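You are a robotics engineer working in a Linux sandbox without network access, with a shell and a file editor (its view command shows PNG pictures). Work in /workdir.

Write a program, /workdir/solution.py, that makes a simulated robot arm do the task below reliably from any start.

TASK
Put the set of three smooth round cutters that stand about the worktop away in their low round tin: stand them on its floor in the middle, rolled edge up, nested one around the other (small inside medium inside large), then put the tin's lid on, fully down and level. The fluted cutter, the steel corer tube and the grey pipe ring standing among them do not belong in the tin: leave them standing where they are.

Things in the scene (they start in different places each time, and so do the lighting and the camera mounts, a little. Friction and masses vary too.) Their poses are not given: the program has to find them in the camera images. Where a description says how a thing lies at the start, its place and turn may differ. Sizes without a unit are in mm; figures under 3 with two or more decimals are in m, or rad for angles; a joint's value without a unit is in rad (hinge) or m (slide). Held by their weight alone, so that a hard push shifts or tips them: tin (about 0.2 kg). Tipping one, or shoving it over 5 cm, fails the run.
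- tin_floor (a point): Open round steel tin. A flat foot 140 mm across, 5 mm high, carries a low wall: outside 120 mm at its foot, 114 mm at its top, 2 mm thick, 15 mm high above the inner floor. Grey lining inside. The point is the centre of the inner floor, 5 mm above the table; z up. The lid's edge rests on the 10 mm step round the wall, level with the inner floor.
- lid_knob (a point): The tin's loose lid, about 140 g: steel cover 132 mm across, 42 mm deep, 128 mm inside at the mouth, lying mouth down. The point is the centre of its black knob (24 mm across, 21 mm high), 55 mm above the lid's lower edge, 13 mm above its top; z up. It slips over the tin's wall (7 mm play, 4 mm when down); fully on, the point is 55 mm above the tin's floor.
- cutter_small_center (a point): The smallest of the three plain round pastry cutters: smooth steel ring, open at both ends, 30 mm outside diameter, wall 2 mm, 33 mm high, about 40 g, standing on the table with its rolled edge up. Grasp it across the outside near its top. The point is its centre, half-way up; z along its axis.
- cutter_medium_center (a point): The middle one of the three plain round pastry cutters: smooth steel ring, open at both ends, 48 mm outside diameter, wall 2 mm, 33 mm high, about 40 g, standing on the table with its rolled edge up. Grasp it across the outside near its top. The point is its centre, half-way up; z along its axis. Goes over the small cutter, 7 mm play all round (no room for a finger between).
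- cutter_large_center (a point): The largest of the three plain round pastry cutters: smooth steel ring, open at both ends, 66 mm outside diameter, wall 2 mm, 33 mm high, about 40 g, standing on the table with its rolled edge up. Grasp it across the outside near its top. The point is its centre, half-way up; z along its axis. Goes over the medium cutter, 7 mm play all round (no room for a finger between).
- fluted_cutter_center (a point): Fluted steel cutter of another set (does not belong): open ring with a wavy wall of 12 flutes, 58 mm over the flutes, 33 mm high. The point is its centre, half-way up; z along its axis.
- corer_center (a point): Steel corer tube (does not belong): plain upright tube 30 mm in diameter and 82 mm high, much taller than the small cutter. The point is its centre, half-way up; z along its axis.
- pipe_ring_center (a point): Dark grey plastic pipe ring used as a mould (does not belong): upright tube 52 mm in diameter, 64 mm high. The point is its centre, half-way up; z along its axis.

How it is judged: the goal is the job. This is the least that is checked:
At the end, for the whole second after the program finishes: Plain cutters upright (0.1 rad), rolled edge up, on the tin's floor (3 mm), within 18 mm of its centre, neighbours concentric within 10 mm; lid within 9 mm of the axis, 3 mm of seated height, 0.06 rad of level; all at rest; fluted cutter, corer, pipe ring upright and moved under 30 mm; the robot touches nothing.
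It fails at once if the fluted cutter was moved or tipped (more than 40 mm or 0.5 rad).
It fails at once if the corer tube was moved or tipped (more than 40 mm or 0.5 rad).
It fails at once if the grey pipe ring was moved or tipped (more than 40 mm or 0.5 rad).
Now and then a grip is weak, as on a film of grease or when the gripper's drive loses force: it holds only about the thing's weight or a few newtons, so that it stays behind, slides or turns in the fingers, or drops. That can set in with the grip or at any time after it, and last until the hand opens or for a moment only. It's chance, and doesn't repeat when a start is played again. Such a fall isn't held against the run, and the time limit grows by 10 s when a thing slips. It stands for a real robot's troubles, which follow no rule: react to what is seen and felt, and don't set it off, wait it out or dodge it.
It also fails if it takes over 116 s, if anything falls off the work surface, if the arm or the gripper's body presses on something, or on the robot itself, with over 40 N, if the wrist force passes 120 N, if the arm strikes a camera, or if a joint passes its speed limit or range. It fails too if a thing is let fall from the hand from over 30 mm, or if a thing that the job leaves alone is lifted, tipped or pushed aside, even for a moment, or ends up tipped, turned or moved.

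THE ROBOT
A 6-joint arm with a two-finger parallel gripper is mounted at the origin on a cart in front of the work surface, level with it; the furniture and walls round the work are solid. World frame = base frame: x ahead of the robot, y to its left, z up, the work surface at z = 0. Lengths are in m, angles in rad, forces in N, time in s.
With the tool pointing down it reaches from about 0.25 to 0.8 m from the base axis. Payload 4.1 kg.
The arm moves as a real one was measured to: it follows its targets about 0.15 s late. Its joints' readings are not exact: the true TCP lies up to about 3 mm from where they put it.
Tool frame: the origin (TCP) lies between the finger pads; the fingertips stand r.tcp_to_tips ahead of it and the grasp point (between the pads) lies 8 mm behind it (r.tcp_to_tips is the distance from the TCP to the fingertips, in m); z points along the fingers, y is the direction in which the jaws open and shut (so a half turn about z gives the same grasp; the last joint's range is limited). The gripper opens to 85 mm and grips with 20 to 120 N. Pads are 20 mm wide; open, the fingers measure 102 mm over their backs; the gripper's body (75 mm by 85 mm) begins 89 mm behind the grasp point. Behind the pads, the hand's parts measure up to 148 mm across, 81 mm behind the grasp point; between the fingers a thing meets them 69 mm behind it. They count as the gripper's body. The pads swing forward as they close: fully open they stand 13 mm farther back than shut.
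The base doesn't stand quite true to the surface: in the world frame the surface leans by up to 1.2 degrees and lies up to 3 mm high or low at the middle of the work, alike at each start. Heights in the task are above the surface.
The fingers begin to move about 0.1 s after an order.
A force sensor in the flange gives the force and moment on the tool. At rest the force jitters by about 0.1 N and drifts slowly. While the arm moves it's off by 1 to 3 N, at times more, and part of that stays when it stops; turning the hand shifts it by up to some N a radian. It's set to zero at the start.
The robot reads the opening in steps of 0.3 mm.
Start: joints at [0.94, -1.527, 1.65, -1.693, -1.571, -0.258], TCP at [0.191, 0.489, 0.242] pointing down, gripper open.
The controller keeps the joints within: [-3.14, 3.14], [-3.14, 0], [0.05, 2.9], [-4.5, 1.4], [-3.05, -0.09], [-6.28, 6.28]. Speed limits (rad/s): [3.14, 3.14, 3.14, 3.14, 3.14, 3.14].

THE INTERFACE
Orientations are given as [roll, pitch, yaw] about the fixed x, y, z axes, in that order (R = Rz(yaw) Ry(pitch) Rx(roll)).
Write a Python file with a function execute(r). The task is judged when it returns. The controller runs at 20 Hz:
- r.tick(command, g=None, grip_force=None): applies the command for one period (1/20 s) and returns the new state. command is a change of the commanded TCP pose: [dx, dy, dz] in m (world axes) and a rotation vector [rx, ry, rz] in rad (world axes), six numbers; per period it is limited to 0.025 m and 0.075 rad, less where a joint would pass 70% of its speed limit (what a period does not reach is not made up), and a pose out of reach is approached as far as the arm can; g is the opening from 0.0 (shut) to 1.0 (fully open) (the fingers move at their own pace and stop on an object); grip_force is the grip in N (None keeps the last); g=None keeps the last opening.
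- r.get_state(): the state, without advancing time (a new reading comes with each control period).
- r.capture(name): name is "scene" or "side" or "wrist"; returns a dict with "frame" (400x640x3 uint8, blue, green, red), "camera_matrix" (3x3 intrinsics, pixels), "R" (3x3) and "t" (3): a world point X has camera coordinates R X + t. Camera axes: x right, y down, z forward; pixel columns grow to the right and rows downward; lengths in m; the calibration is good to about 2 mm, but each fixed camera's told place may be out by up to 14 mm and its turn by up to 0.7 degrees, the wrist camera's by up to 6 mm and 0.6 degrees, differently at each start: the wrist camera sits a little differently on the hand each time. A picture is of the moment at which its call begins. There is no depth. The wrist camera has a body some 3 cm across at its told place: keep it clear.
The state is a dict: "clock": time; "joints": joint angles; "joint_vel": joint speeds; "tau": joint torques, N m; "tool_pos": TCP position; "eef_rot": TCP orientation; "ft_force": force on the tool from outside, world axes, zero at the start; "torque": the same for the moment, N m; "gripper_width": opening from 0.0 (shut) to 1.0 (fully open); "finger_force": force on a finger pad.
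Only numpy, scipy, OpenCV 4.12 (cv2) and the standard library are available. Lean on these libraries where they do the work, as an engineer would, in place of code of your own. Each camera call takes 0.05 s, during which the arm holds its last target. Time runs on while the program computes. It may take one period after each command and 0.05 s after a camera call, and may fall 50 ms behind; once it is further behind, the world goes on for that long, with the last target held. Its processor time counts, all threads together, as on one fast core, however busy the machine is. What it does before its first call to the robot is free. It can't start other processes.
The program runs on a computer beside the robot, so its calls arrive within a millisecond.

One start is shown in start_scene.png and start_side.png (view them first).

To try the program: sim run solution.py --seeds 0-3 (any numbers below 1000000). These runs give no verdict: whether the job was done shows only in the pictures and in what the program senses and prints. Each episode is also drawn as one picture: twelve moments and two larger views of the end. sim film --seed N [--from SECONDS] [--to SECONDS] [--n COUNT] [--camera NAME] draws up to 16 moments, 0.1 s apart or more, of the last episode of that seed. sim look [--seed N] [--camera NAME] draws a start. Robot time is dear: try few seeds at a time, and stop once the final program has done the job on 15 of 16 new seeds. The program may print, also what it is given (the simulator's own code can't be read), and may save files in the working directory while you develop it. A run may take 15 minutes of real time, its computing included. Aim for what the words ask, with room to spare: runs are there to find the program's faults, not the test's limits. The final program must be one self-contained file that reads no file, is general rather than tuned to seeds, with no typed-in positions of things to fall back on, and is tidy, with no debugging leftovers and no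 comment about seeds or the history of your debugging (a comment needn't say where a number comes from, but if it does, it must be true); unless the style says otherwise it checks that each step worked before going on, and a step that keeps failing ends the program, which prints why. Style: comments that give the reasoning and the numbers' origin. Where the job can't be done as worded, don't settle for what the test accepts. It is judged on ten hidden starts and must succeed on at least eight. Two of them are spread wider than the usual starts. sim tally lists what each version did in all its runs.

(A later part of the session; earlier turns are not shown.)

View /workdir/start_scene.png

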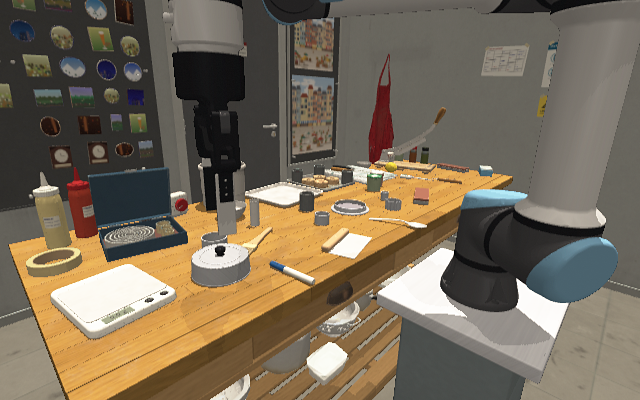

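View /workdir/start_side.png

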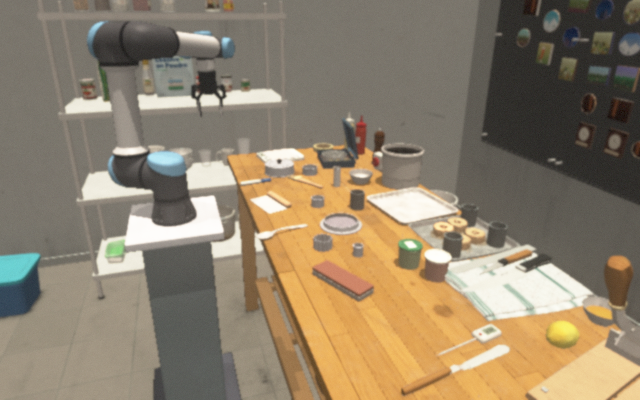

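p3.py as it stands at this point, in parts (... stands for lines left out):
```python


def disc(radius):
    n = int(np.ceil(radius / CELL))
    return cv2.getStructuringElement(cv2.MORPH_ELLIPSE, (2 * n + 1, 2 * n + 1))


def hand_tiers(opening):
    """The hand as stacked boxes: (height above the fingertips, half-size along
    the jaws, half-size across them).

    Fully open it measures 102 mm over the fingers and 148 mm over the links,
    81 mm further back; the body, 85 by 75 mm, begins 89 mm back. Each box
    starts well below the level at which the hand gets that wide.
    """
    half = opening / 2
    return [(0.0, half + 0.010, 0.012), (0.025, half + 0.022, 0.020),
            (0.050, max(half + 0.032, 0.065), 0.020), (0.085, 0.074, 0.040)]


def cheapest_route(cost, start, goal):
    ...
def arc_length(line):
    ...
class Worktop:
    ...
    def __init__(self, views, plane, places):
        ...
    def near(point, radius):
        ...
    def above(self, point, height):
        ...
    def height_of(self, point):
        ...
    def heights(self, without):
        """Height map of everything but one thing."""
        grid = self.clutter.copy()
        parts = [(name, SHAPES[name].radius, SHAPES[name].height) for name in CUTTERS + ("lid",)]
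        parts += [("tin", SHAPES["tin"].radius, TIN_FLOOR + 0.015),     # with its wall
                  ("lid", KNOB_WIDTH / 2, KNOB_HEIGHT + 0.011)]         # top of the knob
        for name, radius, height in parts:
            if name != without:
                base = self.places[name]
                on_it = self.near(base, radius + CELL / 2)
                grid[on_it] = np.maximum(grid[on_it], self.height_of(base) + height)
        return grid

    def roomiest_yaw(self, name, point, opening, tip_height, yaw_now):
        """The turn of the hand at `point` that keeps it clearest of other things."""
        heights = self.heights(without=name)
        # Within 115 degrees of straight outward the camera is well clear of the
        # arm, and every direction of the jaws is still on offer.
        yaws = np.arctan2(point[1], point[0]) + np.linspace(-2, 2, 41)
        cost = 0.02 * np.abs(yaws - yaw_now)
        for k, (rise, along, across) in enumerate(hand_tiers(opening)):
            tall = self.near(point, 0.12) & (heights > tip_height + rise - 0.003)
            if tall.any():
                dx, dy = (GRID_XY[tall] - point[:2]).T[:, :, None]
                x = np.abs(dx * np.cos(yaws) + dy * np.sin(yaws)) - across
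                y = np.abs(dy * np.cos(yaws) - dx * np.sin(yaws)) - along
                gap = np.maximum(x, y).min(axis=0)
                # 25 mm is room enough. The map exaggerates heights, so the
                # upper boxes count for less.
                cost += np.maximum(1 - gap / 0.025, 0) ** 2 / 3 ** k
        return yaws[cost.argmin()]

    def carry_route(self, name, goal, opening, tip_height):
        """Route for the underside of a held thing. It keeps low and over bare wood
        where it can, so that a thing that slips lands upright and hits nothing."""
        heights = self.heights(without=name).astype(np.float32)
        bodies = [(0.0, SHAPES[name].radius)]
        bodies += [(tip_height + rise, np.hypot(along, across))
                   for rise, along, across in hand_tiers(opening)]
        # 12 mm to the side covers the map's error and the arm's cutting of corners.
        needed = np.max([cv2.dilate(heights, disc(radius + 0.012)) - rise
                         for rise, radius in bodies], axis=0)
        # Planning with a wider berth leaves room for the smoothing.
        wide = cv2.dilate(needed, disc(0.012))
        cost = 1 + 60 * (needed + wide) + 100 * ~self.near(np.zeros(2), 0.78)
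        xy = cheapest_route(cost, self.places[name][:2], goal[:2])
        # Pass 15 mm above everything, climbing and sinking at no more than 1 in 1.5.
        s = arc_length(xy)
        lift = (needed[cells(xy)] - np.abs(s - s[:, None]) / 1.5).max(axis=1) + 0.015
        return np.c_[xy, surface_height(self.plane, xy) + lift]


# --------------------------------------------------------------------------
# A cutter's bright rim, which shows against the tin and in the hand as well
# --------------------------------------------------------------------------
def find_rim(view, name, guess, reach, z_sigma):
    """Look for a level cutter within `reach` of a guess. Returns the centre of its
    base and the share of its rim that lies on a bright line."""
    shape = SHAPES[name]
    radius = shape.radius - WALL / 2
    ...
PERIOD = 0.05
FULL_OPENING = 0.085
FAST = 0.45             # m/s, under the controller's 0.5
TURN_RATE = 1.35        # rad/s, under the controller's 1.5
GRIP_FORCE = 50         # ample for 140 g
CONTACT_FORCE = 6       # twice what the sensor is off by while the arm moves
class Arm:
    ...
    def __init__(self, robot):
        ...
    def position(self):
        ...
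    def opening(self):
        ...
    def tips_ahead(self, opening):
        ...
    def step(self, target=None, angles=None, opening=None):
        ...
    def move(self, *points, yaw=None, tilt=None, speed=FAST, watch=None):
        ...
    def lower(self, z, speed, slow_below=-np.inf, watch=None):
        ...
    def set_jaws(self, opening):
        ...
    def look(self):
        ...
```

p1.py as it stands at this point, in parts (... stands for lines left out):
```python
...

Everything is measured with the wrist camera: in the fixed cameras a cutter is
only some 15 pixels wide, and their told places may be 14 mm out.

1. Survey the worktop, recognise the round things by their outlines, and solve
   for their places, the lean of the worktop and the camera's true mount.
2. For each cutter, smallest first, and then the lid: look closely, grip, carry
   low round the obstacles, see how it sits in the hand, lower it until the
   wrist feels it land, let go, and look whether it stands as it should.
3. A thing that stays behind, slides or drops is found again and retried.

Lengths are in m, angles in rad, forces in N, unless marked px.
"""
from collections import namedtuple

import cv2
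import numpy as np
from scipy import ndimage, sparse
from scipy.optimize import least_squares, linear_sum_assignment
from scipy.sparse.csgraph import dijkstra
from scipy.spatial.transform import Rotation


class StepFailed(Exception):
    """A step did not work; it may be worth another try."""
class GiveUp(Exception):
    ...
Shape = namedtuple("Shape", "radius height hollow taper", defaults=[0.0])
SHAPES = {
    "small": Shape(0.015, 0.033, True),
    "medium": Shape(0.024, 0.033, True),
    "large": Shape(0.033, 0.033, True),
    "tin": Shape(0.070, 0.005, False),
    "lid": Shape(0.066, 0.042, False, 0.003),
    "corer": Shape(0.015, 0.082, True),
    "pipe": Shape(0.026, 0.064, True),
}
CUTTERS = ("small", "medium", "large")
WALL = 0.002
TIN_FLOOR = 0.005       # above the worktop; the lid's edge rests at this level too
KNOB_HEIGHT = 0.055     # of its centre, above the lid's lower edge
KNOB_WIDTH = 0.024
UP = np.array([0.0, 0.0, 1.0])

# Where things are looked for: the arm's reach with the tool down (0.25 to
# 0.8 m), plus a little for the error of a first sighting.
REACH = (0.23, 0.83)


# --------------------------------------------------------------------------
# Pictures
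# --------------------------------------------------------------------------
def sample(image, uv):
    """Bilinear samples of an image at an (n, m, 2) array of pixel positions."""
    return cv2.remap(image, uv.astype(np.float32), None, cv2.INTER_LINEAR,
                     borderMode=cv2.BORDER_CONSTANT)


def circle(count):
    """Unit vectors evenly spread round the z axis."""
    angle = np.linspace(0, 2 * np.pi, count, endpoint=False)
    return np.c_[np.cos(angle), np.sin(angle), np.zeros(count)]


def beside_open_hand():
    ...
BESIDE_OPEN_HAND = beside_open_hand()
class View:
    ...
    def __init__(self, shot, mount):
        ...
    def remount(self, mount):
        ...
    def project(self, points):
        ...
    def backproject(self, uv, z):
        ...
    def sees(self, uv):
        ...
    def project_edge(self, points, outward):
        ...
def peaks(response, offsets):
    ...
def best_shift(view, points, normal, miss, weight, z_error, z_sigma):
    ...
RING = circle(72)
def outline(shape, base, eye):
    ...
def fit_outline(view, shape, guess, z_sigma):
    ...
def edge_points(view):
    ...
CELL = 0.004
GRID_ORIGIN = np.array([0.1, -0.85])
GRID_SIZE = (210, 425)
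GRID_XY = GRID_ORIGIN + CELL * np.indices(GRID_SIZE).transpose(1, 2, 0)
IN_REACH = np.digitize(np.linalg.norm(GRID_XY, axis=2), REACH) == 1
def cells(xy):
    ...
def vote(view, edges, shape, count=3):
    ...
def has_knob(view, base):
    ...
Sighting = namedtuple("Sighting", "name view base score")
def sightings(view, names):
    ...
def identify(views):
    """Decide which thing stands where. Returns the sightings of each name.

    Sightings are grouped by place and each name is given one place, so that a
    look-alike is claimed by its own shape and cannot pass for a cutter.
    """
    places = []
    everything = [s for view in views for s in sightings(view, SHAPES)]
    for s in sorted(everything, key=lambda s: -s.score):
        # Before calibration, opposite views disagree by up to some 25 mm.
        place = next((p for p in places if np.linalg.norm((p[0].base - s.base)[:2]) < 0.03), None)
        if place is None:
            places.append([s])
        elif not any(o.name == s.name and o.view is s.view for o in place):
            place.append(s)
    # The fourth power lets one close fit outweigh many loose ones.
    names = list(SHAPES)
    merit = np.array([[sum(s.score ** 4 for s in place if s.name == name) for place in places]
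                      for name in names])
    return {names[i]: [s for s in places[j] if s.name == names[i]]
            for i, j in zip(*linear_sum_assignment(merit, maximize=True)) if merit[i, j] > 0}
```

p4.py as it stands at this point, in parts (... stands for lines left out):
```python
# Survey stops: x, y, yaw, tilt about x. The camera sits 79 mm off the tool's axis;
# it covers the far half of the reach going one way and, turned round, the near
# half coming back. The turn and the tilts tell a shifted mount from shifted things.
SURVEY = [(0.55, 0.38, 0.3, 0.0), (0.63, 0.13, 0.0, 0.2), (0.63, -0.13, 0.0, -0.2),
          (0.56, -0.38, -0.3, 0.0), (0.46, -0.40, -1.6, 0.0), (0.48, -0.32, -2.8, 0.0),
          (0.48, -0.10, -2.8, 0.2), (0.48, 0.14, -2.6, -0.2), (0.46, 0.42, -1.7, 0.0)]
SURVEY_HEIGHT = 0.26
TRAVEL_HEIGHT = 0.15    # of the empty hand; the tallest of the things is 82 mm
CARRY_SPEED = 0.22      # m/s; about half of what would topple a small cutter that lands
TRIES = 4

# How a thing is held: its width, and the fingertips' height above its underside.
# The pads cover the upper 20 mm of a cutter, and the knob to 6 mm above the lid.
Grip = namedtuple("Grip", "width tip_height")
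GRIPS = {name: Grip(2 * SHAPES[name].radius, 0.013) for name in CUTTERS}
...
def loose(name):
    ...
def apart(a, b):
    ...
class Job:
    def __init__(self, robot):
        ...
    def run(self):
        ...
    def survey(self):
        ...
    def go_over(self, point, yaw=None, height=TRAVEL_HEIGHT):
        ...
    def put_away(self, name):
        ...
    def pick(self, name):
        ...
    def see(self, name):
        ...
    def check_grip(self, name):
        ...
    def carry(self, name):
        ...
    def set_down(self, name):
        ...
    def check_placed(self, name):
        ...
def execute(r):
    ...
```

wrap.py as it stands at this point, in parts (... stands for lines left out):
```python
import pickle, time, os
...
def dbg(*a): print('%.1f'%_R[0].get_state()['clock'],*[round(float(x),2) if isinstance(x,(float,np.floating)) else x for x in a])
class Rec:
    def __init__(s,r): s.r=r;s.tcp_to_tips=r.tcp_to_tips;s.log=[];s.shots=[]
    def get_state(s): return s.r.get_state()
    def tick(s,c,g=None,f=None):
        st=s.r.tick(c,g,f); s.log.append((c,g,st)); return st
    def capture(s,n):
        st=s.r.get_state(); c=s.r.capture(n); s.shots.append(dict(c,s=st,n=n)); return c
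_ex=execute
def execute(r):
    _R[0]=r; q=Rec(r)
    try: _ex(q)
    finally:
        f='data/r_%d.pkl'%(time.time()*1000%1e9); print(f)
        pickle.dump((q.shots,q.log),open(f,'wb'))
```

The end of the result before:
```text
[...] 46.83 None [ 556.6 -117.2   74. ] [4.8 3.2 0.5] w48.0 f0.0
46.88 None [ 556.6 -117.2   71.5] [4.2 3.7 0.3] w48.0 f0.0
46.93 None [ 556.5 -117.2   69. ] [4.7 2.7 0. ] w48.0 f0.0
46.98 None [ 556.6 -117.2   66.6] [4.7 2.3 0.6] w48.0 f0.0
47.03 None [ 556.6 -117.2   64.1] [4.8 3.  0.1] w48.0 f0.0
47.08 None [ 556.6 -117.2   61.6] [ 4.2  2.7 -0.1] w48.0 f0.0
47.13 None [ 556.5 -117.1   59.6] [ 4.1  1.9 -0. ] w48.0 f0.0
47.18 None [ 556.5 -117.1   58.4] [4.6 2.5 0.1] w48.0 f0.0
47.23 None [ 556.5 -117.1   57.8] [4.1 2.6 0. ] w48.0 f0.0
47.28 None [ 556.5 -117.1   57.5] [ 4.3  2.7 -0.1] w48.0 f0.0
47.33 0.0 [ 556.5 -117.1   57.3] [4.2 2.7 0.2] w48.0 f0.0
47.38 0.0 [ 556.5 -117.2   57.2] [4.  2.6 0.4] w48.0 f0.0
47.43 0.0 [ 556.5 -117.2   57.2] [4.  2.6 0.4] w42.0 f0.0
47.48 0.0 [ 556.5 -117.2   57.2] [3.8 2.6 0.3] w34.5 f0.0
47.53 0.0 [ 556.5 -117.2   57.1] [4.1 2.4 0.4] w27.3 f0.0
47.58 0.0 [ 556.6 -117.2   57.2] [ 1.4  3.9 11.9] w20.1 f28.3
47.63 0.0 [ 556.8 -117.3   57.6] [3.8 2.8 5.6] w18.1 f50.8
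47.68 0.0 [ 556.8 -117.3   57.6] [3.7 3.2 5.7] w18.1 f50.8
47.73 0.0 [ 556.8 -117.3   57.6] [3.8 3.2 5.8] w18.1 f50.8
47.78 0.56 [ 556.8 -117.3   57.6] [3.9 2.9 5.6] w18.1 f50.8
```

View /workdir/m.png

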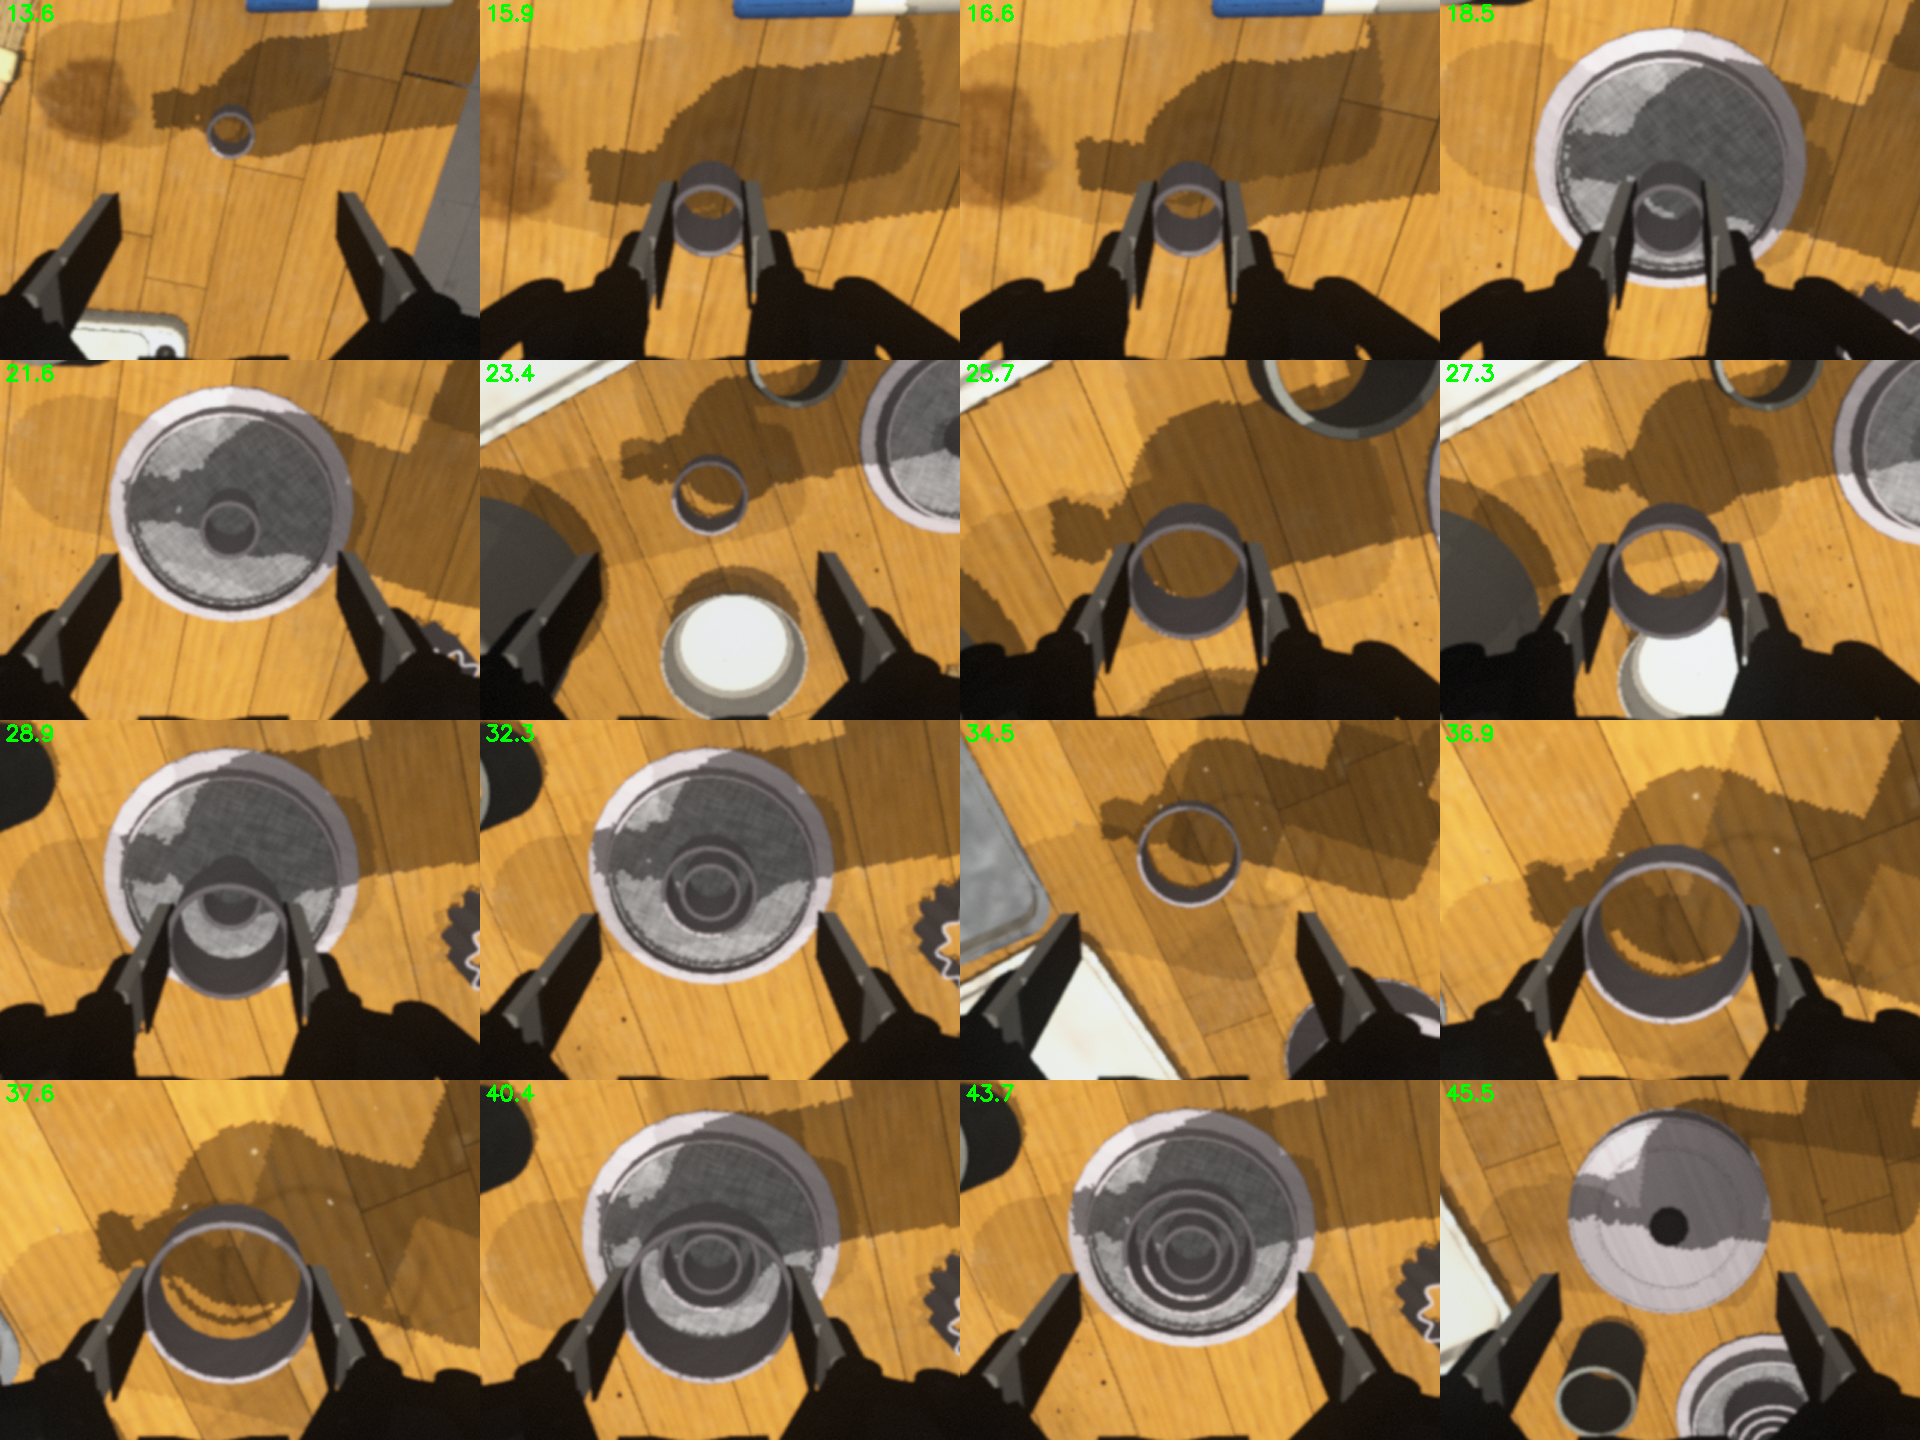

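```bash
cd /workdir; python3 - <<'E'
s=open('p3.py').read()

# ---- worktop
a=s.index('def disc(');b=s.index('def hand_tiers')
s=s[:a]+'''def box_gap(offsets, yaw, along, across):
    """How far level offsets lie outside a box of the hand turned to `yaw`."""
    dx, dy = offsets[..., 0], offsets[..., 1]
    return np.maximum(np.abs(dx * np.cos(yaw) + dy * np.sin(yaw)) - across,
                      np.abs(dy * np.cos(yaw) - dx * np.sin(yaw)) - along)


'''+s[b:]
a=s.index('    def roomiest_yaw');b=s.index('# ----',s.index('return np.c_[xy, surface_height'))
s=s[:a]+'''    def crowding(self, name, base, yaws):
        """For each yaw, how close the hand comes to other things when it stands
        open round the named one at `base`; 0 means room enough."""
        heights = self.heights(without=name)
        tips = self.height_of(base) + GRIPS[name].tip_height
        cost = np.zeros(len(yaws))
        for k, (rise, along, across) in enumerate(hand_tiers(loose(name))):
            tall = self.near(base, 0.12) & (heights > tips + rise - 0.003)
            if tall.any():
                gap = box_gap(GRID_XY[tall][:, None] - base[:2], yaws, along, across).min(axis=0)
                # 25 mm is room enough. The map exaggerates heights, so the
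                # upper boxes count for less.
                cost += np.maximum(1 - gap / 0.025, 0) ** 2 / 3 ** k
        return cost

    def carry_route(self, name, goal, yaw):
        """Route for the underside of a held thing. It keeps low and over bare wood
        where it can, so that a thing that slips lands upright and hits nothing."""
        start, grip = self.places[name], GRIPS[name]
        heights = self.heights(without=name).astype(np.float32)
        offsets = CELL * (np.indices((51, 51)).transpose(1, 2, 0) - 25)
        bodies = [(0.0, np.linalg.norm(offsets, axis=2) - SHAPES[name].radius)]
        bodies += [(grip.tip_height + rise, box_gap(offsets, yaw, along, across))
                   for rise, along, across in hand_tiers(grip.width)]

        def lift_needed(margin):
            return np.max([cv2.dilate(heights, np.uint8(gap <= margin)) - rise
                           for rise, gap in bodies], axis=0)

        # 12 mm to the side covers the map's error and the arm's cutting of corners;
        # at the ends, where it is slow, 5 mm does. Preferring 22 mm leaves room
        # for the smoothing. The last term keeps the route within reach.
        at_ends = self.near(start, 0.02) | self.near(goal, 0.02)
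        needed = np.where(at_ends, lift_needed(0.005), lift_needed(0.012))
        cost = 1 + 60 * (needed + lift_needed(0.022)) + 100 * ~self.near(np.zeros(2), 0.78)
        xy = cheapest_route(cost, start[:2], goal[:2])
        lift = needed[cells(xy)]
        lift[0] = max(lift[0], self.height_of(start))
        # Climb and sink at no more than 45 degrees.
        s = arc_length(xy)
        lift = (lift - np.abs(s - s[:, None])).max(axis=1) + CLEARANCE
        return np.c_[xy, surface_height(self.plane, xy) + lift]


'''+s[b:]

# ---- top circle
a=s.index("# A cutter's bright rim");b=s.index("# The arm\n")
bar='# '+'-'*74+'\n'
s=s[:a]+'''# The top circle of a cutter or the lid, which also shows against the grey tin.
# A pose is the circle's centre and its tilt about x and y.
'''+bar+'''TOP_SEEN = 0.4          # least score of a circle that is really there


def top_radius(name):
    """Of the middle of a cutter's rim, or of the edge of the lid's top."""
    shape = SHAPES[name]
    return shape.radius - shape.taper - shape.hollow * WALL / 2


def top_score(views, name, poses):
    """How plainly (0 to 1) the pictures show the top circle at each of the poses."""
    turns = Rotation.from_rotvec(np.c_[poses[:, 3:], np.zeros(len(poses))])
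    spokes = RING[::2] @ turns.inv().as_matrix()
    score = np.zeros(len(poses))
    for view in views:
        def ring(image, offset):
            points = poses[:, None, :3] + (top_radius(name) + offset) * spokes
            return sample(image, view.project(points))

        # The divisors are about the contrasts met in shade. Saturating there
        # makes a whole faint circle beat a bright arc.
        if SHAPES[name].hollow:     # a rim is a bright line
            sides = np.maximum(ring(view.light, -0.0025), ring(view.light, 0.0025))
            contrast = np.maximum(ring(view.light, 0) - sides, 0) / 0.15
        else:                       # the lid's edge is a step in light or in warmth
            contrast = sum(np.abs(ring(image, -0.001) - ring(image, 0.001))
                           for image in (view.light, view.warmth)) / 0.5
        score += np.tanh(contrast).mean(axis=1) / len(views)
    return score


def fit_top(views, name, centre, shift, depth, tilt):
    """The best pose and its score, within a level shift of `centre`, a change of
    height along the first view's line of sight, and a tilt."""
    sight = centre - views[0].centre
    axes = np.diag([shift, shift, depth, tilt, tilt])
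    axes[2, :3] = depth * sight / sight[2]
    fit = differential_evolution(
        lambda x: -top_score(views, name, np.r_[centre, 0, 0] + x.T @ axes), [(-1, 1)] * 5,
        x0=np.zeros(5), popsize=12, maxiter=50, tol=0.003, polish=False,
        vectorized=True, updating="deferred", rng=0)
    return np.r_[centre, 0, 0] + fit.x @ axes, -fit.fun


def top_candidates(view, name, centre, count=4):
    """Likely places of a top circle, tilted by up to 45 degrees, within 0.1 m of
    `centre`: ellipses are matched to the picture laid flat at its height."""
    radius = 1000 * top_radius(name)        # the flat picture has 1 px to the mm
    half = int(1.15 * radius) + 3
    steps = np.arange(-100 - half, 101 + half) / 1000
    uv = view.project(centre + np.stack(np.meshgrid(steps, steps, 0.0), axis=-1)[:, :, 0])
    feature, size = (cv2.MORPH_TOPHAT, 5) if SHAPES[name].hollow else (cv2.MORPH_GRADIENT, 3)
    lines = cv2.morphologyEx(sample(view.light, uv), feature, np.ones((size, size)))
    lines = np.tanh(lines / 0.3) * sample(view.free, uv)
    forms = [(1.0, 0)] + [(squash, angle) for squash in (0.92, 0.82, 0.7)
                          for angle in range(0, 180, 20)]
    match = np.zeros((201, 201), np.float32)
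    for scale in (0.95, 1.0, 1.05, 1.1):    # a higher circle looks larger
        for squash, angle in forms:
            template = np.zeros((2 * half + 1,) * 2, np.uint8)
            across = 2 * radius * scale
            cv2.ellipse(template, ((half, half), (across, across * squash), angle), 255, 1, cv2.LINE_AA)
            template = np.float32(template / template.sum())
            match = np.maximum(match, cv2.matchTemplate(lines, template, cv2.TM_CCORR))
    v, u = np.nonzero(match >= cv2.dilate(match, np.ones((9, 9))))
    best = np.argsort(-match[v, u])[:count]
    return centre + np.c_[u[best] - 100, v[best] - 100, np.zeros(len(best))] / 1000


'''+bar+s[b:]
open('p3.py','w').write(s)

s=open('p1.py').read()
s=s.replace("import least_squares,","import differential_evolution, least_squares,")
s=s.replace('''UP = np.array([0.0, 0.0, 1.0])
''','''TIN_WALL = 0.015        # above the floor
UP = np.array([0.0, 0.0, 1.0])

# How a thing is held: its width, and the fingertips' height above its underside.
# The pads cover the upper 16 mm of a cutter, which keeps them above the tin's
# wall, and the knob down to 6 mm above the lid.
Grip = namedtuple("Grip", "width tip_height")
GRIPS = {name: Grip(2 * SHAPES[name].radius, 0.017) for name in CUTTERS}
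GRIPS["lid"] = Grip(KNOB_WIDTH, SHAPES["lid"].height + 0.006)
# A carried thing passes this far above everything. That is more than the pads
# cover, so one that slides comes free before it is dragged along or into anything.
CLEARANCE = 0.020
''')
s=s.replace('''REACH = (0.23, 0.83)
''','''REACH = (0.23, 0.83)


def loose(name):
    """An opening with 12 mm to spare on each side, or as much as there is."""
    return min(GRIPS[name].width + 0.024, FULL_OPENING)


def apart(a, b):
    """Level distance between two points."""
    return np.linalg.norm((a - b)[:2])
''')
s=s.replace("np.linalg.norm((p[0].base - s.base)[:2])","apart(p[0].base, s.base)")
s=s.replace('''low round the obstacles, see how it sits in the hand, lower it until the
   wrist feels it land, let go, and look whether it stands as it should.
3. A thing that stays behind, slides or drops is found again and retried.''','''low round the obstacles, lower it until the wrist feels it land, let go, and
   look whether it stands as it should.
3. A thing that stays behind or drops is found again and retried. One that has
   come down askew is first stood back where it came from.''')
open('p1.py','w').write(s)
s=open('p3.py').read()
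s=s.replace('''TIN_FLOOR + 0.015),     # with its wall''','TIN_FLOOR + TIN_WALL),')
open('p3.py','w').write(s)

s=open('p4.py').read()
s=s[:s.index('TRAVEL_HEIGHT = ')]+'''TRAVEL_HEIGHT = 0.13    # of the empty hand; the tallest of the things is 82 mm
CARRY_SPEED = 0.2       # m/s; under half of what would topple a small cutter as it lands
ORDER = CUTTERS + ("lid",)
TRIES = 5               # moves of any one thing


class Job:
    def __init__(self, robot):
        self.arm = Arm(robot)
        self.worktop = None
        self.places = {}                            # shared with the worktop
        self.tilts = dict.fromkeys(ORDER, np.zeros(2))

    def run(self):
        self.survey()
        homes = dict(self.places)
        moves = dict.fromkeys(ORDER, 0)
        while not all(map(self.in_place, ORDER)):
            name, into_tin = self.next_move()
            moves[name] += 1
            if moves[name] > TRIES:
                raise GiveUp(f"{name}: still not in its place after {TRIES} tries")
            start = self.places[name]
            try:
                self.transfer(name, self.seat(name) if into_tin else homes[name])
            except StepFailed as trouble:
                print(f"{name}: {trouble}")
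                self.arm.set_jaws(loose(name))
            self.review(name, start)

    # ---- Deciding

    def seat(self, name):
        """Where a thing belongs: round the next smaller cutter, or on the tin's axis."""
        centre = {"medium": "small", "large": "medium"}.get(name, "tin")
        return self.worktop.above(self.places[centre], TIN_FLOOR)

    def in_place(self, name):
        """The limits lie inside those of the task (18 mm off centre, 10 mm off the
        neighbour, lid 9 mm; 3 mm in height; 0.1 rad, lid 0.06 rad). A ring that
        is down round another, or a lid that is on, cannot be 8 mm off."""
        base, seat = self.places[name], self.seat(name)
        return (apart(base, seat) < 0.008 and apart(base, self.places["tin"]) < 0.014
                and abs(base[2] - seat[2]) < 0.003
                and np.linalg.norm(self.tilts[name]) < (0.05 if name == "lid" else 0.09))

    def at_tin(self, name, base):
        """Whether the thing, standing at `base`, overlaps the tin."""
        return apart(base, self.places["tin"]) < SHAPES[name].radius + SHAPES["tin"].radius

    def askew(self, name):
        return np.linalg.norm(self.tilts[name]) > 0.09

    def next_move(self):
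        """The thing to move next, and whether into the tin or back to its first place."""
        name = next(n for n in ORDER if not self.in_place(n))
        for later in reversed(ORDER[ORDER.index(name) + 1:]):
            if self.at_tin(later, self.places[later]):
                return later, False     # it is in the way
        # A thing gripped askew would not fit, and under a lid that is not on
        # properly the cutters need another look.
        hides_cutters = name == "lid" and self.at_tin(name, self.places[name])
        return name, not (self.askew(name) or hides_cutters)

    # ---- Looking

    def survey(self):
        arm, views = self.arm, []
        for x, y, yaw, tilt in SURVEY:
            arm.move((x, y, SURVEY_HEIGHT), yaw=yaw, tilt=(tilt, 0))
            views.append(arm.look())
        seen = identify(views)
        for name in ORDER + ("tin",):
            if name not in seen or seen[name][0].score < GOOD_FIT:
                raise GiveUp(f"{name}: not found on the worktop")
        arm.mount, plane, self.places, misfit = calibrate(seen)
        dbg('survey', arm.mount*1000, plane*1000, misfit, ' '.join('%s(%.2f %.2f n%d %.2f)'%(k,*v[:2],len(seen[k]),seen[k][0].score) for k,v in self.places.items()))
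        if misfit > 2:
            raise GiveUp(f"the survey's pictures disagree by {misfit:.1f} px")
        self.worktop = Worktop(views, plane, self.places)

    def go_over(self, point, yaw=None):
        """Take the empty hand up, and across to above a point, square to the worktop."""
        arm, top = self.arm, self.worktop
        if top.height_of(arm.target) < TRAVEL_HEIGHT - 0.005:
            arm.move(top.above(arm.target, TRAVEL_HEIGHT), speed=0.3)
        arm.step(opening=FULL_OPENING)
        arm.move(top.above(point, TRAVEL_HEIGHT), yaw=yaw, tilt=(top.plane[2], -top.plane[1]))

    def stereo(self, point):
        """Two pictures of a place, 80 mm apart: that gives heights to about 1 mm."""
        # Stepping round the base, rather than outward, stays within reach.
        radius = np.linalg.norm(point[:2])
        side = 0.04 * np.cross(UP, point) / radius
        middle = point * np.clip(radius, 0.3, 0.78) / radius
        views = []
        for stop in sorted([middle + side, middle - side], key=lambda p: apart(p, self.arm.target)):
            self.go_over(stop)
            views.append(self.arm.look())
        return views

    def refit_standing(self, name, views):
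        """Update the place of a thing that stands on the wood, if its outline shows."""
        fits = [fit_outline(view, SHAPES[name], self.worktop.above(self.places[name], 0), 0.0005)
                for view in views]
        bases = [base for base, score in fits if score > 0.55]
        dbg(name, 'outline', *[x for b, s in fits for x in ((b-self.places[name])*1000, s)])
        if bases:
            self.places[name] = np.mean(bases, axis=0)
        return bool(bases)

    def locate(self, name, views, near):
        """Update a thing's place and tilt if the pictures show it at or around `near`."""
        height = SHAPES[name].height
        pose, score = fit_top(views, name, near + height * UP, 0.005, 0.008, 0.15)
        if score < 1.5 * TOP_SEEN:
            # It may have landed on something: allow from 15 mm lower to 45 mm higher
            # than on the wood. The corer and the pipe have look-alike rims.
            others = [self.places[n] for n in ("corer", "pipe") if n in self.places]
            for centre in top_candidates(views[0], name, self.worktop.above(near, height + 0.015)):
                fit = fit_top(views, name, centre, 0.004, 0.03, 0.7)
                dbg('     cand', fit[0]*1000, fit[1])
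                if fit[1] > score and all(apart(fit[0][:3], other) > 0.02 for other in others):
                    pose, score = fit
        dbg('  ', name, 'top', (pose[:3]-near-height*UP)*1000, 'h', 1000*(self.worktop.height_of(pose[:3])-height), pose[3:], score)
        if score < TOP_SEEN:
            return False
        # The place is taken straight below the top, which is where it is gripped.
        self.places[name], self.tilts[name] = pose[:3] - height * UP, pose[3:]
        return True

    def review(self, name, start):
        """See where a move has left the thing, and whether the tin is still in order."""
        # Look where it left the hand, then back along the way, then round about.
        last = self.places[name]
        for near in [last, (last + start) / 2, start, *(last + 0.14 * circle(4))]:
            views = self.stereo(near)
            if self.locate(name, views, near):
                break
        else:
            raise GiveUp(f"{name}: not found standing anywhere near; it may have fallen over")
        if not any(self.at_tin(name, base) for base in (start, last, self.places[name])):
            return
        if apart(near, self.places["tin"]) > 0.03:
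            views = self.stereo(self.places["tin"])
        if not self.refit_standing("tin", views):
            for sighting in sightings(views[0], ["tin"]):       # it may have been knocked aside
                if sighting.score > GOOD_FIT:
                    self.places["tin"] = sighting.base
                    self.refit_standing("tin", views)
        if not self.at_tin("lid", self.places["lid"]):
            for other in CUTTERS:
                if other != name and self.at_tin(other, self.places[other]):
                    if not self.locate(other, views, self.places[other]):
                        raise GiveUp(f"{other}: no longer seen standing in the tin")

    # ---- Handling

    def transfer(self, name, goal):
        """Pick a thing up and set it down with its underside at `goal`."""
        arm = self.arm
        yaw = self.choose_yaw(name, goal)
        self.go_over(self.places[name], yaw)
        if not self.askew(name) and not self.at_tin(name, self.places[name]):
            self.refit_standing(name, [arm.look()])
        route = self.worktop.carry_route(name, goal, yaw)
        dbg(name, 'yaw', yaw, 'route', np.array([self.worktop.height_of(p)*1000 for p in route[::4]]).astype(int))
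        # The edge of a thing that is held askew hangs lower.
        droop = SHAPES[name].radius * np.sin(np.linalg.norm(self.tilts[name]))
        self.grasp(name)
        hang, held_at = self.places[name] - arm.position, arm.opening

        def still_held():
            # The fingers close in as soon as the thing has left them.
            if arm.opening < held_at - 0.004:
                raise StepFailed("it slipped out of the fingers")
            self.places[name] = arm.position + hang

        route += droop * UP - hang
        arm.move(route[0], speed=0.1, watch=still_held)
        arm.move(*route, speed=CARRY_SPEED, watch=still_held)

        # In a weak grip the thing slides up as it lands and no touch is felt, so
        # the move ends 5 mm past the expected height in any case.
        landing = goal[2] - hang[2]
        t = arm.lower(landing - 0.005, 0.045, landing + droop + 0.004, still_held)
        early = arm.position[2] - landing
        dbg(name, 'touch', t, early*1000)
        # A thing that has slid in the fingers lands early by less than this; one
        # that sits on the tin's wall (15 mm) or on a cutter (33 mm) by more.
        if early > droop + (0.011 if name == "lid" else 0.022):
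            arm.move(route[-1], speed=0.1, watch=still_held)
            arm.move(*route[::-1], speed=CARRY_SPEED, watch=still_held)
            landing = self.worktop.above(self.places[name], 0)[2] - hang[2]
            arm.lower(landing - 0.005, 0.03, watch=still_held)
            raise StepFailed(f"it met something {1000 * early:.0f} mm early and was taken back")
        arm.set_jaws(loose(name))
        self.places[name] = goal

    def choose_yaw(self, name, goal):
        """One yaw for the whole move, so that what error is left in the camera's
        mount shifts the grip and the goal alike and cancels."""
        top, base = self.worktop, self.places[name]
        # Two radians either side of straight outward offers every direction of
        # the jaws and keeps the last joint far from its limits.
        yaws = np.arctan2(base[1], base[0]) + np.linspace(-2, 2, 41)
        cost = top.crowding(name, base, yaws) + top.crowding(name, goal, yaws)
        cost += 0.02 * np.abs(yaws - self.arm.angles[2])        # tie-break: turn least
        if self.askew(name):
            # With the jaws along the axis of the tilt, both pads get the same hold.
            cost += 3 * np.abs(np.c_[np.cos(yaws), np.sin(yaws)] @ self.tilts[name])
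        return yaws[cost.argmin()]

    def grasp(self, name):
        arm, grip = self.arm, GRIPS[name]
        point = self.places[name] + (grip.tip_height + arm.tips_ahead(grip.width)) * UP
        arm.step(opening=loose(name))
        arm.move(point + 0.022 * UP, speed=0.3)
        if arm.lower(point[2], 0.05):
            if arm.position[2] > point[2] + 0.006:
                raise StepFailed("the fingers met something on the way down")
            arm.move(arm.target + 0.002 * UP)       # low enough to grip; just come free
        arm.set_jaws(0.0)
        dbg(name, 'grip', arm.opening*1000, arm.state['finger_force'])
        # Under load the opening reads 3 to 6 mm less than the thing's width.
        if not -0.010 < arm.opening - grip.width < 0.004:
            raise StepFailed(f"the fingers closed to {1000 * arm.opening:.0f} mm")


'''+s[s.index('def execute'):]
open('p4.py','w').write(s)
E
cat p1.py p2.py p3.py p4.py wrap.py > dev.py; sim run dev.py --seeds 0-3
```

```text
seed 0: ran (116.42 s, 0.72 s of it while the program computed)
  peaks (forces smoothed over 0.04 s; joint_speed as a share of its limit): {'wrist_N': 16.49, 'joint_speed': 0.59}
  printed:
    12.1 survey [ -3.29  -3.06  -0.85  -2.32 -10.78  14.45] [  1.87 -12.28   6.1 ] 0.34 small(0.62 -0.02 n6 0.94) medium(0.49 -0.46 n4 0.93) large(0.47 -0.38 n4 0.83) tin(0.49 -0.21 n7 0.97) lid(0.35 0.29 n4 0.96) corer(0.47 -0.05 n5 0.92) pipe(0.66 0.11 n5 0.88)
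    15.4 small outline [ 1.1  -0.01  0.02] 0.83
    15.4 small yaw 1.57 route [68 64 43 20 20 20 39 39 39 39]
    17.6 small grip 25.03 50.91
    22.1 small touch True 0.11
    25.0    small top [ 1.07  0.23 -4.07] h 0.95 [-0.04 -0.  ] 0.72
    25.0 tin outline [ 0.92  0.49 -1.05] 0.77 [ 0.63  0.31 -1.21] 0.8
    26.9 small yaw 0.0 route [38 38 38]
    29.1 small grip 25.31 51.23
    32.1 small touch True -4.13
    35.0    small top [-0.28 -0.84 -2.47] h 2.54 [-0.02  0.05] 0.63
    35.0 tin outline [-0.59 -0.87  0.48] 0.9 [-0.45 -0.42  0.46] 0.87
    36.4 medium outline [ 1.   -0.51 -0.21] 0.72
    36.4 medium yaw 0.94 route [68 68 52 52 52 52 44 39 55 55 55]
    38.6 medium grip 44.01 50.94
    43.3 medium touch True 0.69
    46.2    medium top [ 0.75 -1.04 -4.4 ] h 0.61 [0.02 0.05] 0.73
    46.2 tin outline [ 0.39  0.22 -0.33] 0.86 [0.73 0.28 0.  ] 0.86
    46.2    small top [ 0.05 -0.62 -1.54] h 1.0 [-0.1   0.07] 0.75
    46.9 medium yaw 0.9 route [54 54 54 45 39 52 52 52 52 68 68]
    49.0 medium grip 44.59 49.92
    54.7 medium touch False -4.99
    57.5    medium top [ 1.25 -0.32 -7.3 ] h -7.29 [-0.01  0.06] 0.75
    59.6 tin outline [-0.14  0.06 -0.16] 0.86 [0.12 0.02 0.14] 0.86
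    59.6    small top [-0.11  0.17 -0.65] h 0.35 [-0.02  0.05] 0.74
    60.9 small yaw -0.0 route [39 39 39]
    63.1 small grip 25.31 51.3
    66.3 small touch False -4.63
    69.2    small top [ 0.17 -1.02 -2.78] h 2.23 [0.   0.04] 0.64
    69.2 tin outline [-0.62 -0.52  0.17] 0.91 [-0.51 -0.04  0.17] 0.87
    70.6 medium outline [0.21 0.5  7.09] 0.72
    70.7 medium yaw 0.94 route [68 68 52 52 52 52 44 39 55 55 55]
    72.9 medium grip 43.15 52.01
    77.8 medium touch True 0.65
    80.7    medium top [ 0.82 -1.03 -3.93] h 1.09 [0.03 0.05] 0.74
    80.7 tin outline [ 0.38  0.23 -0.34] 0.85 [0.7 0.3 0. ] 0.87
    80.7    small top [ 0.25 -0.43 -1.57] h 0.66 [-0.11  0.09] 0.74
    81.3 medium yaw 0.9 route [53 53 53 45 39 52 52 52 52 68 68]
    83.5 medium grip 43.43 50.8
    89.1 medium touch False -4.78
    92.1    medium top [ 0.73 -0.98 -7.71] h -7.69 [0.   0.05] 0.75
    94.1 tin outline [-0.11  0.03 -0.15] 0.86 [ 0.13 -0.    0.13] 0.85
    94.1    small top [-0.05  0.23  0.08] h 0.74 [0.   0.09] 0.73
    95.5 small yaw -0.0 route [39 39 39]
    97.7 small grip 25.31 51.21
    100.8 small touch True -4.3
    103.8    small top [ 0.23 -0.87 -2.46] h 2.55 [0.   0.03] 0.64
    103.8 tin outline [-0.6  -0.52  0.19] 0.9 [-0.5  -0.03  0.16] 0.86
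    105.2 medium outline [0.23 0.61 7.49] 0.73
    105.2 medium yaw 0.94 route [68 68 52 52 52 52 44 39 55 55 55]
    107.4 medium grip 43.15 52.03
    112.1 medium touch True 3.01
    115.0    medium top [ 0.5  -1.21 -3.99] h 1.02 [0.02 0.04] 0.74
    115.0 tin outline [ 0.36  0.22 -0.31] 0.86 [0.71 0.29 0.01] 0.86
    115.0    small top [ 0.01 -0.62 -1.58] h 0.97 [-0.1   0.05] 0.75
    Stopped: medium: still not in its place after 5 tries
    data/r_216626570.pkl
seed 1: ran (110.37 s, 0.77 s of it while the program computed)
  peaks (forces smoothed over 0.04 s; joint_speed as a share of its limit): {'wrist_N': 19.01, 'joint_speed': 0.56}
  printed:
    12.0 survey [ 3.14 -4.38 -1.46  2.01 -5.54 14.81] [ 1.46 -7.42  7.32] 0.36 small(0.62 -0.01 n6 0.93) medium(0.53 0.40 n4 0.95) large(0.45 -0.01 n5 0.93) tin(0.57 -0.22 n6 0.96) lid(0.47 0.26 n5 0.97) corer(0.58 -0.38 n3 0.86) pipe(0.44 -0.36 n4 0.86)
    14.8 small outline [ 1.39  0.71 -0.07] 0.89
    14.8 small yaw 0.78 route [20 19 20 20 19 31 39 39 39 39]
    17.0 small grip 25.89 50.33
    20.9 small touch True -0.18
    23.8    small top [ 1.53 -0.68 -0.85] h 4.17 [0.01 0.04] 0.81
    23.8 tin outline [ 1.5   0.55 -0.66] 0.87 [ 1.33  0.35 -1.35] 0.76
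    25.9 medium outline [ 0.56  0.92 -0.08] 0.86
    26.0 medium yaw 1.74 route [20 19 43 61 77 85 89 77 61 34 20 20 20 20 20 20 20 23 39 49 57 57 57]
    28.2 medium grip 43.43 52.04
    34.9 medium touch True -1.21
    37.8    medium top [ 0.95  0.84 -1.18] h 3.82 [-0.03  0.03] 0.64
    37.8 tin outline [-0.66  0.89 -0.06] 0.75 [-0.62  0.58 -0.64] 0.68
    37.8    small top [-0.55  1.27  0.58] h 4.73 [ 0.03 -0.03] 0.77
    39.7 large outline [ 0.41 -0.63 -0.1 ] 0.84
    39.8 large yaw 0.17 route [37 37 20 20 20 28 45 57 57 57]
    41.9 large grip 60.98 50.96
    46.7 large touch True -1.93
    49.6    large top [ 2.1  -1.36 -1.23] h 3.8 [0.01 0.02] 0.77
    49.6 tin outline [ 0.49 -1.05  0.65] 0.85 [ 0.48 -1.33  0.25] 0.79
    49.6    small top [-0.21 -1.72 -2.52] h 2.22 [0.02 0.04] 0.86
    49.6    medium top [ 0.19 -1.57 -1.93] h 1.9 [0.03 0.03] 0.9
    50.3 large yaw 0.13 route [55 55 55 43 28 20 20 20 37 37]
    52.4 large grip 60.69 53.7
    56.8 large touch True 0.72
    59.8    large top [ 0.76 -1.61 -1.51] h -1.49 [0.01 0.04] 0.94
    61.9 tin outline [-0.14  0.01  0.17] 0.85 [-0.01 -0.21 -0.23] 0.78
    61.9    small top [ 0.23 -0.16  0.65] h 2.88 [0.07 0.03] 0.86
    61.9    medium top [ 0.41 -0.23  1.63] h 3.54 [0.   0.04] 0.75
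    63.1 large outline [-1.11  0.48  1.38] 0.83
    63.1 large yaw 0.16 route [35 37 20 20 20 28 45 56 56 56]
    65.3 large grip 60.98 50.9
    70.1 large touch True -1.96
    72.9    large top [ 2.12 -1.27 -1.08] h 3.94 [0.   0.02] 0.77
    72.9 tin outline [0.12 0.21 0.2 ] 0.86 [ 0.13 -0.07 -0.18] 0.8
    72.9    small top [-0.28  0.1  -0.97] h 1.9 [0.05 0.05] 0.86
    72.9    medium top [-0.2   0.17 -1.15] h 2.39 [0.04 0.03] 0.91
    73.6 large yaw 0.13 route [55 55 55 44 28 20 20 20 37 37]
    75.8 large grip 60.69 53.74
    80.2 large touch True 0.82
    83.1    large top [ 0.72 -1.42 -1.25] h -1.24 [-0.    0.03] 0.94
    85.2 tin outline [-0.19  0.04  0.19] 0.85 [-0.06 -0.18 -0.22] 0.79
    85.2    small top [ 0.15 -0.07  0.81] h 2.71 [0.06 0.01] 0.86
    85.2    medium top [ 0.26 -0.22  1.26] h 3.65 [0.   0.03] 0.76
    86.5 large outline [-1.15  0.28  1.13] 0.83
    86.5 large yaw 0.17 route [35 37 20 20 20 28 45 56 56 56]
    88.7 large grip 60.98 50.72
    93.4 large touch True -1.97
    96.3    large top [ 2.2  -1.34 -0.94] h 4.08 [0.01 0.01] 0.76
    96.3 tin outline [0.13 0.2  0.23] 0.86 [ 0.11 -0.08 -0.2 ] 0.8
    96.3    small top [-0.07  0.08 -0.31] h 2.4 [0.01 0.06] 0.86
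    96.3    medium top [-0.25  0.25 -1.3 ] h 2.35 [0.02 0.04] 0.91
    98.1 lid outline [ 1.5  -0.25  0.05] 0.94
    98.2 lid yaw 0.21 route [20 20 31 55 45 20 20 20 20 20 20 20 30 40 57 57 57 57 57]
    100.3 lid grip 18.12 50.84
    106.2 lid touch True -1.86
    109.0    lid top [ 0.56 -0.6  -1.66] h 3.35 [0.01 0.01] 0.74
    109.0 tin outline [-0.17  0.09  0.78] 0.56 [-0.31 -0.03  0.81] 0.45
    Done: the cutters are nested in the tin and the lid is on.
    data/r_216615156.pkl
seed 2: ran (64.38 s, 0.62 s of it while the program computed)
  peaks (forces smoothed over 0.04 s; joint_speed as a share of its limit): {'wrist_N': 16.82, 'joint_speed': 0.62}
  printed:
    12.1 survey [-2.28 -6.72 -2.08  5.16 -2.23 23.87] [ -0.17 -13.4    6.9 ] 0.36 small(0.59 -0.30 n5 0.94) medium(0.67 0.01 n5 0.87) large(0.35 -0.44 n2 0.85) tin(0.61 0.23 n3 0.98) lid(0.52 -0.15 n6 0.97) corer(0.40 0.41 n3 0.96) pipe(0.62 -0.08 n5 0.90)
    14.6 small outline [ 0.1   0.19 -0.07] 0.79
    14.6 small yaw -2.37 route [20 20 20 20 45 61 61 61 61 45 34 20 20 20 20 39 39 39 39 39]
    16.8 small grip 25.31 51.38
    22.6 small touch True 0.73
    25.4    small top [ 0.6   0.33 -1.5 ] h 3.51 [ 0.03 -0.03] 0.93
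    25.4 tin outline [-0.2  -0.44 -0.75] 0.86 [-0.39 -0.03 -0.86] 0.85
    26.8 medium outline [ 0.31  0.42 -0.13] 0.84
    26.8 medium yaw -1.49 route [20 20 20 20 20 20 23 39 56 56 56]
    29.0 medium grip 44.3 51.3
    33.3 medium touch True 0.4
    36.2    medium top [ 0.41 -0.17 -1.16] h 3.84 [0.07 0.02] 0.9
    36.2 tin outline [ 0.39 -0.59  0.46] 0.93 [ 0.22 -0.2  -0.02] 0.89
    36.2    small top [ 0.39 -0.23 -0.6 ] h 2.91 [0.01 0.02] 1.0
    38.6 large outline [ 1.13 -0.03 -0.09] 0.83
    38.7 large yaw -0.2 route [21 27 45 20 20 20 20 20 45 61 61 61 61 61 61 52 20 20 20 20 39 48 56 56 56]
    40.8 large grip 61.84 51.74
    48.1 large touch True 0.42
    51.0    large top [ 1.83 -0.88 -0.83] h 4.2 [-0.01  0.05] 0.85
    51.0 tin outline [1.03 0.3  0.16] 0.94 [0.88 0.78 0.02] 0.93
    51.0    small top [ 0.64 -0.09  0.25] h 3.16 [-0.05  0.02] 0.98
    51.0    medium top [ 0.61  0.3  -0.4 ] h 3.45 [-0.02  0.02] 0.97
    52.6 lid outline [ 1.38 -0.15 -0.02] 0.96
    52.7 lid yaw -0.19 route [26 30 52 83 99 99 99 61 27 39 57 57 57 57 57]
    54.8 lid grip 18.12 50.79
    60.3 lid touch True -0.0
    63.1    lid top [ 0.03 -0.75 -1.77] h 3.23 [0.03 0.03] 0.81
    63.1 tin outline [-0.06 -0.07  0.43] 0.57 [-0.25  0.13  0.48] 0.49
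    Done: the cutters are nested in the tin and the lid is on.
    data/r_216480613.pkl
seed 3: stopped at 116.01 s: out of time (116.01 s, 2.16 s of it while the program computed)
  peaks (forces smoothed over 0.04 s; joint_speed as a share of its limit): {'wrist_N': 19.83, 'joint_speed': 0.46}
  printed:
    12.1 survey [-1.31 -0.92  1.8  -1.36 -7.82 17.48] [  1.37 -15.51   7.77] 0.38 small(0.47 -0.08 n6 0.94) medium(0.61 -0.00 n6 0.94) large(0.49 -0.46 n4 0.89) tin(0.40 0.31 n4 0.98) lid(0.61 -0.24 n5 0.97) corer(0.60 0.11 n4 0.90) pipe(0.51 0.37 n4 0.90)
    14.1 small outline [-0.64 -0.08 -0.  ] 0.84
    14.1 small yaw -1.58 route [20 20 20 20 20 20 20 46 55 45 20 23 39 39 39 39]
    16.3 small grip 25.03 50.49
    21.4 small touch True 0.13
    24.4      cand [378.76 356.6   23.46 218.84  54.33] 0.13
    24.4      cand [396.61 310.28  43.56   3.86 -12.24] 0.55
    24.4      cand [ 401.37  326.45   77.83 -389.35 -184.08] 0.17
    24.5      cand [ 420.79  320.39   82.87 -219.36 -175.95] 0.19
    24.5    small top [-0.13 -0.85  0.49] h 5.5 [-0.01 -0.02] 0.55
    24.5 tin outline [-0.73 -0.17 -0.86] 0.85 [-0.95  0.13 -1.18] 0.82
    26.1 medium outline [-0.56  0.27 -0.15] 0.77
    26.1 medium yaw -1.8 route [20 20 20 20 20 21 55 55 45 19 38 42 58 58 58]
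    28.4 medium grip 43.43 51.35
    33.8 medium touch True 0.33
    36.8      cand [ 400.46  312.15   26.94   79.65 -423.65] 0.31
    36.8      cand [ 413.1   326.94   57.01 -232.88  676.79] 0.15
    36.9      cand [ 403.16  344.87   38.26 -285.1   -66.55] 0.14
    36.9      cand [ 419.65  315.86   53.01  687.49 -204.3 ] 0.16
    36.9    medium top [ 0.25  0.14 -1.04] h 3.96 [0.04 0.02] 0.5
    36.9 tin outline [0.12 0.03 0.1 ] 0.83 [-0.11  0.3  -0.07] 0.83
    36.9    small top [ 0.04  0.54 -1.79] h 3.7 [ 0.   -0.05] 0.64
    39.4 large outline [-0.01  0.09 -0.3 ] 0.72
    39.5 large yaw -1.85 route [103 100  77  50  34  20  37  20  20  20  20  20  20  20  20  20  20  20  20  38  55  55  55  46  28  45  56  56  56]
    41.6 large grip 62.71 53.19
    50.2 large touch True 0.94
    53.2      cand [398.7  302.57  34.21 293.29 673.22] 0.34
    53.2      cand [ 394.67  307.73   46.01  424.15 -389.03] 0.4
    53.3      cand [ 411.34  316.23   61.66 -224.08  178.31] 0.18
    53.3      cand [ 402.86  306.83   75.43 -145.01 -142.28] 0.27
    53.3    large top [ 0.21 -0.57 -1.28] h 3.73 [0.02 0.04] 0.56
    53.4 tin outline [ 0.12 -0.13  0.1 ] 0.84 [-0.1   0.14 -0.09] 0.84
    53.4    small top [-0.09  0.06  0.1 ] h 3.8 [-0.01 -0.03] 0.62
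    53.4    medium top [ 0.3   0.39 -2.  ] h 1.96 [0.03 0.  ] 0.67
    56.4 large yaw 1.26 route [ 56  56  56  43  28  46  55  55  55  38  20  20  20  20  20  20  20  19  20  20  20  20  28  20  34  67 103  98 103]
    58.6 large grip 62.99 50.74
    68.2 large touch True -2.28
    71.1    large top [ 1.76  1.18 -3.84] h -3.82 [0.   0.04] 0.83
    74.3 tin outline [1.38 0.15 0.1 ] 0.86 [ 1.28 -0.07  0.19] 0.84
    74.3    small top [1.45 0.57 0.04] h 3.85 [-0.08 -0.06] 0.66
    74.5      cand [398.9  310.85  41.27 -34.36  59.49] 0.54
    74.5      cand [ 426.56  336.57   60.91 -308.01  588.04] 0.21
    74.6      cand [ 414.41  341.7    33.51 -281.43  185.02] 0.18
    74.7      cand [ 376.58  316.79   70.99 -563.5  -596.83] 0.14
    74.7    medium top [1.14 0.32 2.2 ] h 4.18 [-0.02 -0.03] 0.6
    75.5 medium yaw 1.56 route [56 56 56 40 39 20 45 55 55 30 20 20 20 20 20 20]
    77.7 medium grip 44.59 49.47
    82.9 medium touch True -1.51
    85.8    medium top [ 1.2   0.56 -2.75] h -2.74 [-0.04 -0.  ] 0.8
    88.2 tin outline [-0.06  0.28 -0.23] 0.84 [0.08 0.05 0.01] 0.82
    88.3      cand [ 397.98  311.93   43.78 -413.03  119.39] 0.57
    88.3      cand [ 484.08  348.79   71.92 -466.41  271.87] 0.18
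    88.4      cand [ 480.77  380.94   59.12 -156.2  -454.57] 0.14
    88.4      cand [ 488.55  394.45   59.95 -544.16  108.1 ] 0.14
    88.4    small top [-0.25 -0.09 -0.88] h 2.97 [-0.04  0.09] 0.57
    89.9 small yaw 0.46 route [39 39 39 39 39 20 35 55 55 28 20 20 20 20 20 20]
    92.1 small grip 26.18 49.98
    97.1 small touch True -2.56
    100.1    small top [ 1.06 -0.97 -2.51] h -2.49 [0.01 0.05] 0.86
    102.5 tin outline [-0.11 -0.59  0.26] 0.88 [-0.32 -0.36 -0.01] 0.84
    104.2 small outline [-0.99 -0.16  2.45] 0.9
    104.2 small yaw 0.02 route [20 20 20 20 20 19 38 55 55 26 20 39 39 39 39]
    106.4 small grip 25.31 50.65
    111.3 small touch True 0.07
    114.3      cand [ 500.21  364.65   56.87 -119.61  693.  ] 0.3
    114.3      cand [493.35 336.77  71.91 -84.81 551.59] 0.2
    114.3      cand [ 399.31  310.79   47.59 -265.39  -82.81] 0.48
    114.4      cand [ 434.39  335.29   23.54 -391.53  507.77] 0.18
    114.4    small top [ 2.28 -0.15  4.21] h 9.24 [-0.27 -0.08] 0.48
    114.4 tin outline [-0.05 -0.34  0.2 ] 0.89 [-0.32 -0.04 -0.14] 0.86
    data/r_216622727.pkl
seed 0 drawn, picture: /workdir/pics/film_17_0.png
seed 1 drawn, picture: /workdir/pics/film_17_1.png
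seed 2 drawn, picture: /workdir/pics/film_17_2.png
seed 3 drawn, picture: /workdir/pics/film_17_3.png
4 run
```

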